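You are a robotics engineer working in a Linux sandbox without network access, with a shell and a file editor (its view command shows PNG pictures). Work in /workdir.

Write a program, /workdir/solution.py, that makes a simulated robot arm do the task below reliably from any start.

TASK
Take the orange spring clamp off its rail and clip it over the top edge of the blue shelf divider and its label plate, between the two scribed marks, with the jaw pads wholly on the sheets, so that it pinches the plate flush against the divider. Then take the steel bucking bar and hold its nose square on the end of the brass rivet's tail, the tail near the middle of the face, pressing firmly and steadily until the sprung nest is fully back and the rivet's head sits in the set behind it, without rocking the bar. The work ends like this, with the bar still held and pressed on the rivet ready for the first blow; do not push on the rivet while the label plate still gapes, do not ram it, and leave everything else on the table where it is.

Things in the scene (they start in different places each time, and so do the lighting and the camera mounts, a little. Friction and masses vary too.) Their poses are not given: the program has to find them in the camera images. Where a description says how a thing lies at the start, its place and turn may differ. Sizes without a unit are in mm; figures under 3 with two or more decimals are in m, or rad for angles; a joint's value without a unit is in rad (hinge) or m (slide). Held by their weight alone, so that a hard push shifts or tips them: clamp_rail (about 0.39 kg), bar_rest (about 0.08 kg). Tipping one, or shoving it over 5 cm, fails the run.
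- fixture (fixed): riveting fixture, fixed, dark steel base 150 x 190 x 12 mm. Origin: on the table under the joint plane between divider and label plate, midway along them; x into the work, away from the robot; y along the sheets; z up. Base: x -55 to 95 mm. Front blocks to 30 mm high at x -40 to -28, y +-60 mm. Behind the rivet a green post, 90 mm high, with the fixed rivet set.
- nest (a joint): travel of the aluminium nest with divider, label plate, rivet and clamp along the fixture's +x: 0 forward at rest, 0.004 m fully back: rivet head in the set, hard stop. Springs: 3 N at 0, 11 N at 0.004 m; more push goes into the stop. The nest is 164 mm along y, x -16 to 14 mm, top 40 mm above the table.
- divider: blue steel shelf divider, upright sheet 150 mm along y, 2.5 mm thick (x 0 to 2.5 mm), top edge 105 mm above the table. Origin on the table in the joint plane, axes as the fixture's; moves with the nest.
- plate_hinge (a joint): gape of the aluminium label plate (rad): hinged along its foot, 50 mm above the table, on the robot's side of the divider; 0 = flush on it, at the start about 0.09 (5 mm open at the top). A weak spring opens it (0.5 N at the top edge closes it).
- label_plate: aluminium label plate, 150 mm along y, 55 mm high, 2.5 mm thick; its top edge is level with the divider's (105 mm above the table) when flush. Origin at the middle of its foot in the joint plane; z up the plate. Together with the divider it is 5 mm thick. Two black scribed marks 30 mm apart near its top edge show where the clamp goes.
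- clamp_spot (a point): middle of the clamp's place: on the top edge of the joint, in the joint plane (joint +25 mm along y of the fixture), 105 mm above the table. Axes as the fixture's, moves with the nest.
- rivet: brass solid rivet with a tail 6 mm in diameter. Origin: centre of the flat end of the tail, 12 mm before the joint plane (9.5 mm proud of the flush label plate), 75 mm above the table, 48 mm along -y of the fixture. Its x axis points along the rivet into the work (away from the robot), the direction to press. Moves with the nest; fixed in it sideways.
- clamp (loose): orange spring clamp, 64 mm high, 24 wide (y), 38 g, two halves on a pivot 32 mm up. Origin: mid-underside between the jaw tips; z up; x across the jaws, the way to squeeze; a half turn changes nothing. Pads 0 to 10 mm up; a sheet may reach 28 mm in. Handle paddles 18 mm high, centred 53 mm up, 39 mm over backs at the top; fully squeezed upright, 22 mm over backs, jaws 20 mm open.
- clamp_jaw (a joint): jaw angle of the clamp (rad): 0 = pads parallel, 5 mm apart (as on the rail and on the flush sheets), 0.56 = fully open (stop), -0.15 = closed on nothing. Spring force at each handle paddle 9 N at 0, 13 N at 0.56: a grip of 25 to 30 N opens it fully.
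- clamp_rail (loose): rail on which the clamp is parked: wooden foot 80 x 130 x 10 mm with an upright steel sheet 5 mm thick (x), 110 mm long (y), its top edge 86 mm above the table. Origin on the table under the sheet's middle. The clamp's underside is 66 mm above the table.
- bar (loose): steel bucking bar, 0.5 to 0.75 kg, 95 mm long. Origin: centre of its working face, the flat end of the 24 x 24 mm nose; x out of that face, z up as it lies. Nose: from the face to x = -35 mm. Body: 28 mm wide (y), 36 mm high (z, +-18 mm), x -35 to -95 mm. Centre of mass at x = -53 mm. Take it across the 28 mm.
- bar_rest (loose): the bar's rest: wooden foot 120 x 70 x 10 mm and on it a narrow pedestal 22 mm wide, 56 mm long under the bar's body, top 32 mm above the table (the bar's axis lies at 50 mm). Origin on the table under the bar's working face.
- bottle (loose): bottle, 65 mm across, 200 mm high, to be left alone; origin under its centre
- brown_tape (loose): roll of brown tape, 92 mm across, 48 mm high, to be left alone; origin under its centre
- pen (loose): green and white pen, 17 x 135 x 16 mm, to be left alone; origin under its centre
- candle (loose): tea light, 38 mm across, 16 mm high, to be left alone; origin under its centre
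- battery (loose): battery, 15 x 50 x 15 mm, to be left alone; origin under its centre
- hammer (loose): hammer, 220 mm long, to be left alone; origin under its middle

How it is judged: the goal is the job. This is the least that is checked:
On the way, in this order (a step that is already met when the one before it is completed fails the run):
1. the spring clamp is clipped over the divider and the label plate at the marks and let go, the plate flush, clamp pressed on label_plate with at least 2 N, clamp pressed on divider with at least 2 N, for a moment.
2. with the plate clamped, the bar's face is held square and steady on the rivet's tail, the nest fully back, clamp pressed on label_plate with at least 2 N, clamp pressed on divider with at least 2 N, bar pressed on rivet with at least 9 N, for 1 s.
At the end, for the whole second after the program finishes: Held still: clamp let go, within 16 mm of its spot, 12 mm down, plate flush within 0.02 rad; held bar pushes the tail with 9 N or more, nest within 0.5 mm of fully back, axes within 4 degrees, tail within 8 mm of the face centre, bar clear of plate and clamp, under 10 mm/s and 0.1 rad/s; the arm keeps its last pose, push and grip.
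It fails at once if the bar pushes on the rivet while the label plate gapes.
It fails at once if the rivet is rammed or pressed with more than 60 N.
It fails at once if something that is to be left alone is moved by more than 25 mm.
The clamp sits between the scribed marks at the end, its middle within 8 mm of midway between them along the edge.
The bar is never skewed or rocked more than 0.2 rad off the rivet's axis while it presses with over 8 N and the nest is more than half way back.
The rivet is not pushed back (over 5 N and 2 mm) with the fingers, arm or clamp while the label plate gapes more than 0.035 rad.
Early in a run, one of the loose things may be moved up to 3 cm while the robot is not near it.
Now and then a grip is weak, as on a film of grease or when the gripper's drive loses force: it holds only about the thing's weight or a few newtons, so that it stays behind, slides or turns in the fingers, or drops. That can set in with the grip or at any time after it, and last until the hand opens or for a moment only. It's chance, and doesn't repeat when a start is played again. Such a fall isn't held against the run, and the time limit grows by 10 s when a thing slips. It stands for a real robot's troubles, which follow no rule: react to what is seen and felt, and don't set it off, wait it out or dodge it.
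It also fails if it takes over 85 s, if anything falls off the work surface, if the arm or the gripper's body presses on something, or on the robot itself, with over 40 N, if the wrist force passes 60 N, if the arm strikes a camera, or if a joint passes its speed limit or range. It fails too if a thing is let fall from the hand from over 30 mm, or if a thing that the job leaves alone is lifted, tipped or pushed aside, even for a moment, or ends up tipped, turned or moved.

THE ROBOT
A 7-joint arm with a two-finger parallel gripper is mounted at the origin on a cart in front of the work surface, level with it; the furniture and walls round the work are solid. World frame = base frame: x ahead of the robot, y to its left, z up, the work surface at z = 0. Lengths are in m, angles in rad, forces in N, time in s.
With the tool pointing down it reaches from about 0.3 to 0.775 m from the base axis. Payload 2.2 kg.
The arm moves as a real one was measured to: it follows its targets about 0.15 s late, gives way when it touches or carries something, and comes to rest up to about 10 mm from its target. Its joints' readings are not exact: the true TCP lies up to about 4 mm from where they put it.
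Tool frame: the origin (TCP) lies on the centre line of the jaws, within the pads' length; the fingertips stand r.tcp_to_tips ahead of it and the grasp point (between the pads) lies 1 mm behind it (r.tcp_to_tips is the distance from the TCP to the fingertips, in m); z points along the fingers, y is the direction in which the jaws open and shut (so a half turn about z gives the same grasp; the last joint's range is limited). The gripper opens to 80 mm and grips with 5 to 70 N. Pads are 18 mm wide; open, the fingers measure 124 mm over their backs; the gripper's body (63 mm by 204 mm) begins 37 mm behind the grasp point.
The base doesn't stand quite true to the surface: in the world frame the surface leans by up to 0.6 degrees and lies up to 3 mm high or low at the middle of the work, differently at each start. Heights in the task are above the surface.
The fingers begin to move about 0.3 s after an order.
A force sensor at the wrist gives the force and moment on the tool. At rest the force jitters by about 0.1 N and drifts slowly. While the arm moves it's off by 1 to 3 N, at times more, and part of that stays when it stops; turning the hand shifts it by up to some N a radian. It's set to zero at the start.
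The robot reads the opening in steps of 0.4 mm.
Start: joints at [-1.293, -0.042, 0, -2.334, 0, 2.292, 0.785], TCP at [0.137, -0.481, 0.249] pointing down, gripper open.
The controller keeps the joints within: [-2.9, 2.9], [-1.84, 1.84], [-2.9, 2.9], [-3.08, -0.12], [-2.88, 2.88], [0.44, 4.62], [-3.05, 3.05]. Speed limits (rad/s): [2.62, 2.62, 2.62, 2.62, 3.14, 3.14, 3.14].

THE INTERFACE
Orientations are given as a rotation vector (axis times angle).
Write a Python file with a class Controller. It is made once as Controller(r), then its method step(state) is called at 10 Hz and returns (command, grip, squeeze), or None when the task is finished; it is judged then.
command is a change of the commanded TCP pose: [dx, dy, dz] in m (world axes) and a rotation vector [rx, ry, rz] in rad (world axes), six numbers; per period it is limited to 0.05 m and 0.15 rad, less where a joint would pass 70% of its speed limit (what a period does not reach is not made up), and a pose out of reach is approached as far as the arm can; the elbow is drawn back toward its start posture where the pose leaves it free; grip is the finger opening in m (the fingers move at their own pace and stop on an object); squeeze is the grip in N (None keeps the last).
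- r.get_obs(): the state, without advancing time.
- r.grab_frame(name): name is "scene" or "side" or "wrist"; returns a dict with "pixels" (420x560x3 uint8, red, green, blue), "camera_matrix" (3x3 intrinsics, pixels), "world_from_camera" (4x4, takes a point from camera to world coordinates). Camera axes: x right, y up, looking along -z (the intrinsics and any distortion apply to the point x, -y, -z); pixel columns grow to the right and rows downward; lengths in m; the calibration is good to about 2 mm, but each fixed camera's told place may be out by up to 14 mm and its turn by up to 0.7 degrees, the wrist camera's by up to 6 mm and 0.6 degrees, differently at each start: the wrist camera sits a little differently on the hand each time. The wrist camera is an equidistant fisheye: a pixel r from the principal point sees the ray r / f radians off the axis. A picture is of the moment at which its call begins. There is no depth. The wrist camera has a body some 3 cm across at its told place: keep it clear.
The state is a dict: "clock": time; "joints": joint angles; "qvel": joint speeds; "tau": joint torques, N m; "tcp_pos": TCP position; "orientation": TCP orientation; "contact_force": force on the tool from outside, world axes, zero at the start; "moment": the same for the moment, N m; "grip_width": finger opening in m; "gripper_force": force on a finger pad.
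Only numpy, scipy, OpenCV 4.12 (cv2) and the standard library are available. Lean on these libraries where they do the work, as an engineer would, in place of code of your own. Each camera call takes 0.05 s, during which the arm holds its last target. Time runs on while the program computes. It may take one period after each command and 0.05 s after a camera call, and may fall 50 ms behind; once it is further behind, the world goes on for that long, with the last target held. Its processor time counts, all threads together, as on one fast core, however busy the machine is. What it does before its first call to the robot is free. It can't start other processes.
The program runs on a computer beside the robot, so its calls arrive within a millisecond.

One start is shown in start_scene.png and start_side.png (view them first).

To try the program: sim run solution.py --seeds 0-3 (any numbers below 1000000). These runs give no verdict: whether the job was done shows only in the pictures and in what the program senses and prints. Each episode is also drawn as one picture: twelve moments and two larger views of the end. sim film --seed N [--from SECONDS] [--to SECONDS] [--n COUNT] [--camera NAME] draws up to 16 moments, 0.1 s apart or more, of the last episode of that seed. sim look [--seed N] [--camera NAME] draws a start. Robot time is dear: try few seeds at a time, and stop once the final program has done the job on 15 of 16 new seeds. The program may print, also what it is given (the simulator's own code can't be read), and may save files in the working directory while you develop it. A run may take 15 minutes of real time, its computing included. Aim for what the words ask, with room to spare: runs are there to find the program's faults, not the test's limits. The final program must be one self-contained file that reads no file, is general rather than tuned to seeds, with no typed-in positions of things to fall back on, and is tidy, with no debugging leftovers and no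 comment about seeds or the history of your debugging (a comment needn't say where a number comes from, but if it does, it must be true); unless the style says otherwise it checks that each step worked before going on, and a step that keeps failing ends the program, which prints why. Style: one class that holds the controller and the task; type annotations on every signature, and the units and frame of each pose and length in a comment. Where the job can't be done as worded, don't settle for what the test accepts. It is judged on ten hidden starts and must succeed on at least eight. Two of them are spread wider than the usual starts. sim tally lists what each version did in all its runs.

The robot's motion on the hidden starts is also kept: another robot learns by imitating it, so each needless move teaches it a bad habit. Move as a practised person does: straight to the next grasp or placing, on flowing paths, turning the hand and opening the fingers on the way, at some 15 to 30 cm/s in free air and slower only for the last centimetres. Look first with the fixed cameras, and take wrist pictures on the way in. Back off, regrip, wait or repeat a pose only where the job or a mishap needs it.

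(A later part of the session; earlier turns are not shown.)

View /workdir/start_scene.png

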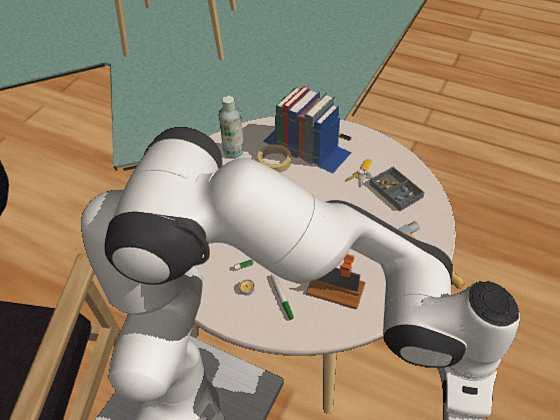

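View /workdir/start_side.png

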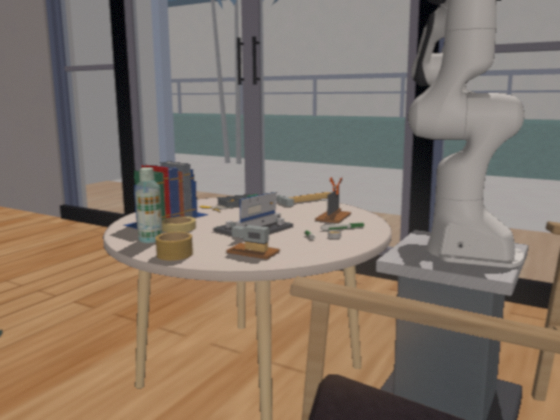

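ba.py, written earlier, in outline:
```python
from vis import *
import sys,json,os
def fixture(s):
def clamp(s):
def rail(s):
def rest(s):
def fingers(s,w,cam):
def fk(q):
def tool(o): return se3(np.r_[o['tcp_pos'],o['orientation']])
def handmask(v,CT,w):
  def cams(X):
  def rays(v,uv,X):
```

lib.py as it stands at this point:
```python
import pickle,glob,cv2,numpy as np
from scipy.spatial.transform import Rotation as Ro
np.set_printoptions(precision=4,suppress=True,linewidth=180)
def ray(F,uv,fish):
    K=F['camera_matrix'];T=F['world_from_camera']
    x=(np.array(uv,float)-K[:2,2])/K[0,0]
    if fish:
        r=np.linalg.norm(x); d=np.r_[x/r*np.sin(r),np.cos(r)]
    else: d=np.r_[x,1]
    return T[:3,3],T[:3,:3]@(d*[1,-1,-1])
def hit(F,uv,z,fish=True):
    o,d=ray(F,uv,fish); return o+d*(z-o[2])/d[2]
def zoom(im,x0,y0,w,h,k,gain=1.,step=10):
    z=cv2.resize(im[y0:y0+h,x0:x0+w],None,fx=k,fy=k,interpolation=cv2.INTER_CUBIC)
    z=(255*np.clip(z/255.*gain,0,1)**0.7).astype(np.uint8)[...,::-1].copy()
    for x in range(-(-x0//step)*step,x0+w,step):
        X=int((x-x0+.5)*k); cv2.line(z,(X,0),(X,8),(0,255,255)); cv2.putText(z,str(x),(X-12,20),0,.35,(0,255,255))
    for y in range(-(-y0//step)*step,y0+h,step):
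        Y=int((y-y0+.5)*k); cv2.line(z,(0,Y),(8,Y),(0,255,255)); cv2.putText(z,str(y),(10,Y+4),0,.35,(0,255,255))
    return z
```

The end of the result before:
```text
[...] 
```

```bash
cd /workdir; cat > arm.py <<'E'
from ba import *
def jac(q):
    T0=fk(q);J=np.zeros((6,7))
    for i in range(7):
        d=np.zeros(7);d[i]=1e-6;T=fk(q+d);J[:3,i]=(T[:3,3]-T0[:3,3])/1e-6;J[3:,i]=Ro.from_matrix(T[:3,:3]@T0[:3,:3].T).as_rotvec()/1e-6
    return J
if __name__=='__main__':
  log,_=pickle.load(open('d/ex2.pkl','rb'))
  p=log[0][0]['tcp_pos'].copy();R=Ro.from_rotvec(log[0][0]['orientation'])
  rows=[]
  for s,_,_,o in log[:-1]:
    e=np.r_[p-s['tcp_pos'],(R*Ro.from_rotvec(s['orientation']).inv()).as_rotvec()]
    rows.append((s['clock'],e,jac(s['joints']),s['qvel'],s['joints']))
    p=p+o[0][:3];R=Ro.from_rotvec(o[0][3:])*R
  W=np.array([1,1,1,.2,.2,.2])
  for eps in(.003,.01,.03):
    sg=np.zeros(7);A=[];b=[]
    for k in range(1,len(rows)):
        t,e,J,qv,q=rows[k]
        sg=sg+(np.sign(q-rows[k-1][4])-sg)*(1-np.exp(-abs(q-rows[k-1][4])/eps*5))
        A.append(np.c_[J*sg,J*qv]*W[:,None]);b.append(e*W)
    A=np.vstack(A);b=np.concatenate(b);x=least_squares(lambda x:A@x-b,np.zeros(14),loss='soft_l1',f_scale=.001).x
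    print(eps,x,np.median(abs(b).reshape(-1,6),0),np.median(abs(A@x-b).reshape(-1,6),0))
  for t,e,J,qv,q in rows[34:130]: print(round(t,2),e*1e3,qv)
E
python3 arm.py
```

```text
0.003 [ 0.0024  0.0036 -0.0007  0.001   0.0041  0.0159  0.0105  0.1468  0.1938  0.1596  0.1969  0.2536  0.2498  0.1919] [0.005  0.0035 0.0026 0.0026 0.0038 0.0017] [0.0027 0.0016 0.0025 0.0018 0.0012 0.0006]
0.01 [ 0.0022  0.0031 -0.0012  0.001   0.0031  0.0152  0.0099  0.148   0.1962  0.1632  0.196   0.2634  0.2529  0.1927] [0.005  0.0035 0.0026 0.0026 0.0038 0.0017] [0.0026 0.0016 0.0024 0.002  0.0013 0.0006]
0.03 [ 0.0019  0.0026 -0.0016  0.0011  0.002   0.0148  0.0096  0.1498  0.1977  0.1657  0.1926  0.2774  0.2538  0.1932] [0.005  0.0035 0.0026 0.0026 0.0038 0.0017] [0.0026 0.0016 0.0024 0.002  0.0013 0.0006]
3.8 [  5.0186  -0.8904  -0.9948 -11.9657  -9.8133  -4.599 ] [ 0.0939 -0.0014 -0.0923 -0.0001 -0.0267  0.0015  0.0139]
3.95 [  4.938   -0.942   -3.2418 -11.9972  -9.239   -5.1154] [ 0.0645 -0.0001 -0.0658  0.0013 -0.0174  0.0016  0.0155]
4.05 [  5.0109  -1.0111  -8.2623 -12.2275  -9.9953  -5.2899] [ 0.0664  0.0275 -0.0686  0.0022 -0.03    0.0004  0.0249]
4.15 [  5.0449  -1.0649 -13.9334 -12.987  -12.294   -5.3265] [ 0.0722  0.0947 -0.0692 -0.0132 -0.0492  0.0864  0.0348]
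4.3 [  5.2222  -1.114  -14.3132 -14.5647 -15.3676  -5.1515] [ 0.0494  0.1646 -0.0512 -0.0362 -0.0502  0.1733  0.034 ]
4.4 [  5.1302  -0.9932 -17.44   -15.2666 -16.4322  -5.0458] [ 0.0506  0.1894 -0.0563 -0.0561 -0.0645  0.2341  0.0461]
4.5 [  5.3798  -0.972  -18.7158 -15.2517 -17.0955  -4.941 ] [ 0.0577  0.236  -0.057  -0.0695 -0.0837  0.2971  0.0626]
4.6 [  5.7514  -1.0648 -17.7415 -15.3238 -17.9673  -4.9019] [ 0.0587  0.2667 -0.0634 -0.0639 -0.0958  0.3133  0.0697]
4.75 [  5.5922  -1.0442 -11.0023 -16.2352 -19.2437  -4.7665] [ 0.0395  0.219  -0.0493 -0.0014 -0.0622  0.2026  0.0455]
4.85 [  4.8115  -0.7546 -10.1138 -16.3625 -18.7973  -4.6905] [ 0.047   0.1651 -0.0536 -0.0053 -0.067   0.1716  0.0489]
4.95 [  4.4648  -0.5773  -6.8147 -15.9937 -18.518   -4.5577] [ 0.0535  0.1336 -0.0649 -0.0111 -0.054   0.1412  0.0409]
5.05 [  4.245   -0.5453  -2.8675 -16.06   -18.6015  -4.483 ] [ 0.0621  0.0874 -0.0651  0.0014 -0.0306  0.0866  0.0235]
5.15 [  4.0202  -0.4839  -1.1816 -16.0585 -18.1786  -4.3696] [ 0.0648  0.0169 -0.0628  0.0009 -0.0083  0.0229  0.006 ]
5.25 [  3.8096  -0.4548  -1.1712 -15.7184 -17.291   -4.3592] [ 0.0604  0.0004 -0.0597 -0.0033 -0.003   0.0054  0.0041]
5.35 [  2.9707  -0.29    -1.1833 -16.7527 -18.8454  -4.2307] [ 0.0616  0.0026 -0.0557 -0.0025 -0.0026  0.0048  0.0023]
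5.45 [  2.1089  -0.0841  -1.2122 -17.6541 -20.2491  -4.1248] [ 0.0543 -0.0019 -0.0559 -0.0009 -0.0028  0.0064  0.0001]
5.55 [  1.3447   0.1477  -1.1149 -18.2966 -21.2094  -4.0592] [ 0.0534  0.0002 -0.0539 -0.019  -0.0069  0.0222  0.0043]
5.65 [  0.9866   0.2468  -0.587  -18.7621 -21.9344  -4.1122] [ 0.0511  0.0026 -0.0516 -0.0301 -0.0028  0.0343  0.0063]
5.75 [  0.9038   0.2785   0.2248 -19.0372 -22.3709  -4.1463] [ 0.0493  0.0007 -0.0502 -0.0288 -0.0025  0.0356  0.0011]
5.85 [  0.8559   0.2869   1.1079 -19.1802 -22.4935  -4.215 ] [ 0.0477  0.0003 -0.0472 -0.0222 -0.0025  0.0268  0.004 ]
5.95 [  0.7455   0.2936   1.9491 -19.3015 -22.5027  -4.3332] [ 0.0463 -0.0004 -0.0454 -0.0099 -0.0072  0.0201  0.0018]
6.05 [  0.4913   0.3477   2.6568 -19.4288 -22.4025  -4.4122] [ 0.0427 -0.001  -0.046  -0.0013 -0.0041  0.0102 -0.0002]
6.15 [  0.174    0.4131   3.2892 -19.6528 -22.4439  -4.4746] [ 0.0445 -0.0025 -0.0432 -0.0012 -0.0007  0.0005 -0.0023]
6.25 [ -0.1284   0.5066   3.914  -19.9357 -22.5981  -4.4742] [ 0.0422 -0.0027 -0.0455 -0.0002 -0.0002 -0.0027  0.0001]
6.35 [ -0.4198   0.5698   4.5484 -20.2367 -22.8026  -4.5161] [ 0.0423  0.0031 -0.0384  0.0015 -0.0005  0.0009  0.    ]
6.5 [ -0.5645   0.6245   9.3601 -19.8808 -22.0179  -4.5239] [ 0.0293 -0.0169 -0.0315 -0.0007 -0.0001 -0.0005 -0.0022]
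6.6 [ -1.2923   0.943   20.4995 -18.0926 -18.1252  -4.5711] [ 0.0311 -0.0819 -0.0324  0.0007  0.0004  0.0006  0.0015]
6.7 [ -3.6882   2.0403  30.8536 -11.8351  -4.779   -4.6525] [ 0.0369 -0.2332 -0.0378  0.0015 -0.002  -0.057   0.0022]
6.85 [-5.7393  3.3375 27.7584 -1.6372  9.0029 -5.2637] [ 0.0353 -0.3877 -0.0296  0.015  -0.0017 -0.3383  0.0021]
6.95 [-5.0934  3.3594 26.3764  2.9757 11.1154 -5.7761] [ 0.0398 -0.388  -0.0355  0.0592  0.0001 -0.4207  0.0012]
7.05 [-4.6152  3.4664 16.6687  6.6416 12.0272 -5.796 ] [ 0.043  -0.346  -0.0374  0.073  -0.0004 -0.398  -0.0001]
7.2 [ -1.1613   5.6143   2.3058   9.7516  12.463  -13.2773] [ 0.029  -0.1312 -0.0196  0.0007  0.     -0.1408 -0.0004]
7.3 [  3.6943  11.6009   0.7912   9.613   10.9103 -34.6998] [ 0.055   0.0047  0.0015 -0.0053 -0.0016 -0.0225  0.0998]
7.4 [  9.4623  18.7789   0.8932   8.931   10.5404 -57.8316] [ 0.153  -0.0016  0.0057  0.0014  0.0004 -0.0025  0.3158]
7.55 [ 13.1928  19.2303   0.1899   9.9219  13.0135 -72.914 ] [0.1443 0.0083 0.113  0.0336 0.0011 0.0002 0.44  ]
7.65 [ 18.5327  26.1186  -0.8622  11.8329  16.1454 -96.8391] [ 0.1386  0.0671  0.1888  0.1044 -0.0015 -0.0014  0.6663]
7.75 [  21.6834   30.5442   -1.9103   13.5083   20.1155 -114.7991] [ 0.1798  0.1591  0.271   0.1926  0.0018 -0.0108  0.8898]
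7.85 [  23.2332   31.6744   -2.4871   13.0838   23.2142 -128.0374] [ 0.2146  0.235   0.2997  0.2686  0.001  -0.0333  1.0318]
8.0 [  19.3673   22.553    -2.2759    6.812    24.8095 -116.2066] [ 0.152   0.2447  0.1831  0.2581  0.0007 -0.0561  0.7765]
8.1 [  23.4134   29.7855   -1.7551    0.9978   24.8975 -127.1699] [ 0.1557  0.2704  0.1762  0.3123  0.0022 -0.0556  0.9121]
8.2 [  24.6725   32.0682   -2.4317   -4.7356   27.156  -129.243 ] [ 0.2375  0.3267  0.2078  0.4098 -0.075  -0.0924  1.0894]
8.3 [  24.0833   28.8984   -3.2983   -7.8819   28.4998 -127.6414] [ 0.2856  0.3703  0.1758  0.454  -0.1402 -0.1182  1.1492]
8.45 [  18.3225   16.776    -2.8156  -11.2346   25.7623 -100.5889] [ 0.2016  0.316   0.0329  0.3487 -0.1174 -0.1158  0.7406]
8.55 [ 19.1334  20.8382  -1.639  -12.8545  22.9315 -97.7063] [ 0.1884  0.296   0.0025  0.3582 -0.1097 -0.0989  0.7386]
8.65 [ 17.0764  19.844   -1.7461 -14.6089  22.6881 -85.2936] [ 0.2481  0.2949  0.0022  0.3875 -0.1039 -0.1251  0.7345]
8.75 [ 13.4922  13.054   -1.9272 -16.5458  21.5058 -67.8927] [ 0.2356  0.2668  0.0024  0.3485 -0.0838 -0.1225  0.6294]
8.9 [  7.1248   1.0988  -0.8418 -18.5555  16.3273 -35.4715] [ 0.0885  0.1555 -0.0176  0.1787 -0.0394 -0.0783  0.2704]
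9.0 [  4.5157  -0.5522   0.1519 -18.9035  12.7677 -20.2024] [ 0.0652  0.0774 -0.0753  0.0891 -0.0024 -0.0433  0.1093]
9.1 [  3.1112   0.5338   0.4832 -18.3719  10.9032 -11.9595] [ 0.0731  0.0149 -0.0978  0.0281  0.0003 -0.0244  0.024 ]
9.2 [  2.7172   1.4961   0.3872 -16.9451  10.3201  -8.9338] [ 0.086   0.0035 -0.0923  0.0074 -0.     -0.006   0.0117]
9.3 [  3.3208   1.79    -0.2105 -12.0625  14.8927  -9.6052] [ 0.0977 -0.0015 -0.0921  0.0066  0.0008 -0.0097  0.0099]
9.4 [  4.0682   2.0007  -0.818   -6.5498  18.3294 -10.8787] [ 0.0879  0.0029 -0.086   0.0164 -0.0021 -0.0272  0.0009]
9.5 [  4.4875   2.5653  -1.4048  -0.6343  20.5433 -11.6478] [ 0.0795  0.0219 -0.0863  0.0333  0.0026 -0.0372 -0.0028]
9.6 [  4.4163   3.3987  -1.5745   5.3488  21.5901 -11.7536] [ 0.0707  0.0399 -0.0798  0.0464  0.0005 -0.0336 -0.0004]
9.7 [  3.9213   4.3082  -1.2716  11.3481  21.8084 -11.5558] [ 0.0648  0.0462 -0.0739  0.044   0.0019 -0.0233 -0.0008]
9.85 [ 2.805   4.2963 -1.9965 10.7784 18.3072 -9.4937] [ 0.0506  0.0276 -0.05    0.0297  0.015  -0.0085  0.0016]
9.95 [ 2.6963  4.1119 -6.2538 10.4236 16.4422 -8.7089] [ 0.0581  0.0273 -0.0615 -0.0014  0.0084 -0.0007 -0.0004]
10.05 [  3.2618   4.1179 -11.4112  11.1242  11.6608  -8.6453] [ 0.0721  0.069  -0.0713  0.0018  0.0016  0.0004  0.0001]
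10.2 [  5.1776   4.218  -12.2304  12.6059  -3.9915  -8.9189] [ 0.0551  0.1127 -0.0541  0.001   0.0001 -0.0013 -0.0022]
10.3 [  6.4692   4.354  -16.0031  13.2685 -14.8661  -8.8698] [ 0.0634  0.1353 -0.0638  0.0037  0.0026  0.0551  0.0006]
10.4 [  6.3818   4.1411 -18.1336  12.105  -20.4473  -8.796 ] [ 0.0702  0.1916 -0.0744 -0.0032  0.0008  0.1604 -0.0017]
10.5 [  5.9648   3.757  -17.1358   9.754  -23.7523  -8.6651] [ 0.0704  0.2169 -0.0766 -0.0248  0.0017  0.2157  0.0005]
10.65 [  5.5087   3.3469  -9.4712   6.3771 -26.9851  -8.2317] [ 0.0506  0.1595 -0.0572 -0.0016  0.002   0.1533  0.0007]
10.75 [  4.8729   3.162   -8.7144   5.0982 -26.6778  -7.9921] [ 0.0543  0.0997 -0.0576 -0.0062 -0.0013  0.1195  0.0008]
10.85 [  4.6478   3.0821  -5.9167   4.6762 -26.189   -7.949 ] [ 0.0575  0.0827 -0.0619 -0.0114 -0.0021  0.1014 -0.0021]
10.95 [  4.5433   3.0312  -2.4141   4.8909 -25.8848  -8.0612] [ 0.0556  0.0506 -0.0558 -0.0001  0.0004  0.0543  0.0005]
11.05 [  4.2911   3.0536  -1.1329   5.733  -25.0238  -8.2734] [ 0.0455  0.0044 -0.0488  0.001  -0.0005  0.0121 -0.0004]
11.15 [  4.0751   3.1118  -1.1202   6.8572 -23.9008  -8.4958] [ 0.0471  0.0009 -0.0468  0.0005 -0.0012  0.0053 -0.0011]
11.25 [  4.1092   3.4441  -1.2671  12.208  -34.7612  -8.4002] [ 0.0454 -0.0018 -0.0444  0.0007  0.0011  0.0172  0.0035]
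11.35 [  3.2553   3.5802  -1.5564  16.6123 -40.42    -8.359 ] [ 0.0347  0.0032 -0.0381 -0.0216 -0.0018  0.1059 -0.0026]
11.45 [  2.1914   3.5544  -1.1624  19.6379 -40.8773  -8.2931] [ 0.0289 -0.0018 -0.033  -0.0609  0.0083  0.1552  0.0008]
11.55 [  1.4099   3.362    0.0275  20.658  -38.679   -6.7549] [ 0.026   0.0001 -0.0273 -0.0703  0.0287  0.1598  0.0016]
11.65 [  0.7579   3.0509   1.5829  20.1324 -35.2552  -3.6593] [ 0.0216  0.     -0.0232 -0.0539  0.0382  0.1295 -0.0005]
11.75 [  0.075    2.6973   3.1226  18.8654 -31.6222   0.526 ] [ 0.0218 -0.0003 -0.0241 -0.0324  0.0341  0.085   0.0004]
11.85 [ -0.6945   2.3378   4.4717  17.446  -28.5687   5.4293] [ 0.0186 -0.0013 -0.0219 -0.0141  0.0324  0.0421  0.0014]
11.95 [ -1.5017   2.0493   5.5574  16.3096 -26.524   10.4809] [ 0.0192 -0.0052 -0.0225 -0.0007  0.0292  0.0085 -0.0113]
12.05 [ -2.1966   1.851    6.0467  15.3137 -24.6878  13.7206] [ 0.0224 -0.0252 -0.0215 -0.0096  0.0247 -0.0002 -0.0379]
12.15 [ -2.7297   1.7818   5.8435  14.2989 -21.9817  15.0679] [ 0.0234 -0.036  -0.0242 -0.0201  0.0195  0.0005 -0.047 ]
12.25 [ -2.9631   1.8068   5.2432  13.4312 -18.9142  14.9765] [ 0.0243 -0.0372 -0.0276 -0.028   0.0158 -0.0022 -0.0423]
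12.4 [ -2.1641   2.032    9.2253  13.5506 -17.8364  10.9759] [ 0.0209 -0.0241 -0.0193 -0.0174  0.0119 -0.0007 -0.0246]
12.5 [ -2.6743   1.9696  20.1802  13.0207 -14.4014  10.0004] [ 0.0228 -0.0658 -0.0202 -0.0015  0.0171  0.0024 -0.0212]
12.6 [-4.8176  1.7582 30.0751 10.9261 -2.4405  9.8668] [ 0.0168 -0.1929 -0.0175  0.0005  0.0362 -0.0292 -0.0271]
12.75 [-6.1271  1.9562 25.7506  9.8598 12.0341 10.3553] [ 0.0161 -0.3071 -0.0089 -0.0006  0.04   -0.2656 -0.0249]
12.85 [-5.0923  2.1455 24.1015 10.6525 14.7652 10.5724] [ 0.0228 -0.2931 -0.0137  0.0334  0.0377 -0.3075 -0.021 ]
12.95 [-4.355   2.2655 14.7474 11.4894 16.2137 10.7819] [ 0.0236 -0.2553 -0.0187  0.0567  0.0346 -0.297  -0.0196]
13.1 [-3.4618  3.7488  0.9814 12.1421 15.8383 21.0747] [ 0.0202 -0.0785 -0.012  -0.0002  0.0107 -0.102  -0.0227]
13.2 [-4.8812  6.7565 -0.6419 12.4679 13.0511 45.435 ] [ 0.0273 -0.0039 -0.0043 -0.0198  0.0065 -0.0217 -0.0821]
13.3 [-7.1096 10.2014 -1.0628 12.8117 10.2607 74.992 ] [ 0.0635  0.0016  0.0008 -0.0375  0.007   0.0006 -0.1862]
13.45 [-7.9723 10.8385 -0.2459 14.0035  4.0804 91.4255] [ 0.0882  0.0009 -0.0013 -0.043   0.0032  0.0025 -0.2133]
13.55 [-11.0295  14.8969  -0.7369  15.5254   0.1544 125.5369] [ 0.1076 -0.0003  0.0073 -0.0611  0.0133  0.003  -0.3914]
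13.65 [-13.1816  17.6057  -0.5231  17.0271  -6.2548 151.6457] [ 0.1122  0.0007  0.0694 -0.0888  0.0168 -0.0009 -0.4994]
13.75 [-14.2181  18.3517   0.0514  19.0294 -14.1783 171.2369] [ 0.1224 -0.0145  0.1117 -0.111   0.0134  0.0028 -0.5771]
13.9 [-11.0948  14.1742   1.202   22.5287 -24.5402 156.0089] [ 0.0964 -0.0445  0.0739 -0.0966  0.0015  0.0025 -0.4621]
14.0 [-13.7394  19.0532  -0.736   24.7793 -26.0493 185.7313] [ 0.0848 -0.0481  0.0988 -0.1267  0.0159  0.049  -0.6675]
14.1 [-14.8475  21.2358  -1.5037  25.2739 -26.8829 200.4157] [ 0.1304 -0.0341  0.1389 -0.1562  0.0201  0.0935 -0.7212]
14.2 [-14.3861  20.4305  -1.244   25.655  -27.1731 205.4691] [ 0.1661 -0.0215  0.1475 -0.1554  0.0092  0.1108 -0.7362]
```

```bash
cd /workdir; cat > arm2.py <<'E'
from arm import *
log,_=pickle.load(open('d/ex2.pkl','rb'))
p=log[0][0]['tcp_pos'].copy();R=Ro.from_rotvec(log[0][0]['orientation'])
rows=[]
for s,_,_,o in log[:-1]:
    e=np.r_[p-s['tcp_pos'],(R*Ro.from_rotvec(s['orientation']).inv()).as_rotvec()]
    rows.append((s['clock'],e,jac(s['joints']),s['qvel'],s['joints']))
    p=p+o[0][:3];R=Ro.from_rotvec(o[0][3:])*R
W=np.array([1,1,1,.2,.2,.2])
t,E,J,QV,Q=[np.array([r[i] for r in rows]) for i in range(5)]
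cam=np.r_[0,np.diff(t)>.12]; QA=np.gradient(QV,t,axis=0)
def pred(x,parts=False):
    Kq=np.array([40,30,50,25,35,25,10])*np.exp(x[:7]);Kx=np.r_[[400*np.exp(x[7])]*3,[15*np.exp(x[8])]*3];f=x[9:16];D=x[16:23]
    sg=np.zeros(7);S=[sg]
    for k in range(1,len(t)):
        d=Q[k]-Q[k-1];sg=sg+(np.sign(d)-sg)*(1-np.exp(-abs(d)/abs(x[23])*1e3));S.append(sg)
    K=np.diag(Kq)+np.einsum('nij,i,nik->njk',J,Kx,J)
    v=np.einsum('nij,nj->ni',J,QV)
    tau=f*np.array(S)+D*QV+np.einsum('nij,ni->nj',J,v*np.r_[[x[24]]*3,[x[25]]*3])+QA*x[35:42]
    return np.einsum('nij,nj->ni',J,np.linalg.solve(K,tau[...,None])[...,0])+v*(x[26]+x[27]*cam[:,None])+x[28:34]/1e3
x0=np.r_[np.zeros(9),np.ones(7)*.5,4,6,5,5,3,2,1,1,37,2,.05,0,np.zeros(14)]
r=least_squares(lambda x:np.r_[((pred(x)-E)*W).ravel()*1e3,x[:9]*2],x0,loss='soft_l1',f_scale=.5,x_scale='jac',max_nfev=40)
print(r.x,np.median(abs(pred(r.x)-E),0)*1e3,np.percentile(abs(pred(r.x)-E),90,axis=0)*1e3)
print(np.array([40,30,50,25,35,25,10])*np.exp(r.x[:7]),400*np.exp(r.x[7]),15*np.exp(r.x[8]))
E
OMP_NUM_THREADS=1 python3 arm2.py
```

```text
[ 2.4984  0.5633  1.4508  0.0794 -0.1874  0.0684 -1.7686 -0.5028 -1.0932  2.2045  1.0575  0.8002  0.3836  0.7138  0.7871  0.0749 39.3576  8.2498 22.2563  7.1315  3.9889  3.2987
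  0.3218  0.0346  4.664   0.7244  0.0424  0.0146  1.4397  2.2092  1.2596  1.7106 -7.0499  0.6552 -0.      8.2136  1.7114  2.7269  0.9198  0.1826  0.306   0.0561] [0.961  0.8071 0.9387 2.9686 3.2753 2.647 ] [2.2977 2.3371 3.4189 8.6375 7.8003 8.3064]
[486.5132  52.6914 213.3247  27.0648  29.0195  26.7691   1.7057] 241.92524028998955 5.02731404902502
```

```bash
cd /workdir; cat > col.py <<'E'
from lib import *
def cls(im):
    L=np.log(cv2.GaussianBlur(im.astype(np.float32),(3,3),0)+4)
    u=L[...,0]-L[...,2];g=L[...,0]-L[...,1];l=L.mean(2)
    t=(abs(u-.1)<.2)&(abs(g-.03)<.1)&(l>np.percentile(l,50))
    u0,g0,l0=np.median(u[t]),np.median(g[t]),np.median(l[t]);print(round(u0,2),round(g0,2),round(np.exp(l0)),end=' ')
    u=u-u0;g=g-g0
    o=np.zeros(im.shape,np.uint8)
    o[(abs(u)<.07)&(abs(g)<.05)]=90
    o[(u<-.07)&(u>-.45)]=(200,200,200)
    o[(u<-.07)&(u>-.45)&(l<l0-.7)]=(120,0,120)
    o[(u<-.45)]=(255,0,0)
    o[(g<-.25)&(u-g>.08)]=(0,255,0)
    o[(u>.4)&(g>.2)&(u-g>.12)]=(0,100,160)
    o[(u>.7)&(g>.5)&(u-g>.2)]=(0,0,255)
    print(np.percentile(g[(u-g>.2)&(g>.2)],[10,50,90,99]))
    return o
I=[cv2.resize(cls(cv2.imread(f'd/side_{i}.png')[140:290,90:410,::-1]),None,fx=2,fy=2,interpolation=0) for i in range(12)]
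cv2.imwrite('m.png',np.vstack([np.hstack(I[i:i+3]) for i in (0,3,6,9)]))
I=[]
for f in sorted(glob.glob('d/ex1*')):
    fr=pickle.load(open(f,'rb'))[1];W=[x[2]['pixels'] for x in fr if x[0]=='wrist'];S=[x[2]['pixels'] for x in fr if x[0]=='scene']
    I+=[cls(x) for x in(W[12],W[18],S[-1])]
cv2.imwrite('m0.png',np.vstack([np.hstack(I[i:i+3]) for i in (0,3)]))
E
python3 col.py
```

View /workdir/m.png

View /workdir/m0.png

```text
0.08 0.06 164 [0.2079 0.2509 0.3938 1.2319]
0.15 0.09 179 [0.2097 0.2476 0.4217 0.8065]
0.09 0.06 173 [0.2055 0.2443 0.3708 1.0789]
0.1 0.07 181 [0.2097 0.2447 0.3604 0.9193]
0.12 0.07 168 [0.2058 0.2375 0.3389 0.5464]
0.04 0.02 216 [0.2095 0.2463 0.4598 0.8898]
0.06 0.06 166 [0.2077 0.2519 0.5021 1.1114]
0.04 0.02 214 [0.2107 0.2593 0.4074 0.54  ]
0.17 0.08 191 [0.2057 0.2451 0.3208 0.5473]
0.06 0.04 219 [0.2082 0.2499 0.3239 0.5426]
0.15 0.09 169 [0.2052 0.2239 0.2548 0.3871]
0.1 0.07 154 [0.206  0.2339 0.302  0.5425]
0.14 0.08 137 [0.2115 0.3562 0.4348 0.6254]
0.14 0.08 144 [0.2087 0.2967 0.3917 0.4234]
0.16 0.06 188 [0.2084 0.2505 0.3124 0.5344]
0.05 0.03 152 [0.2119 0.3705 0.6324 0.6973]
0.04 0.03 149 [0.2079 0.2688 0.3877 0.3938]
0.06 0.03 202 [0.2066 0.2437 0.2983 0.3935]
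```

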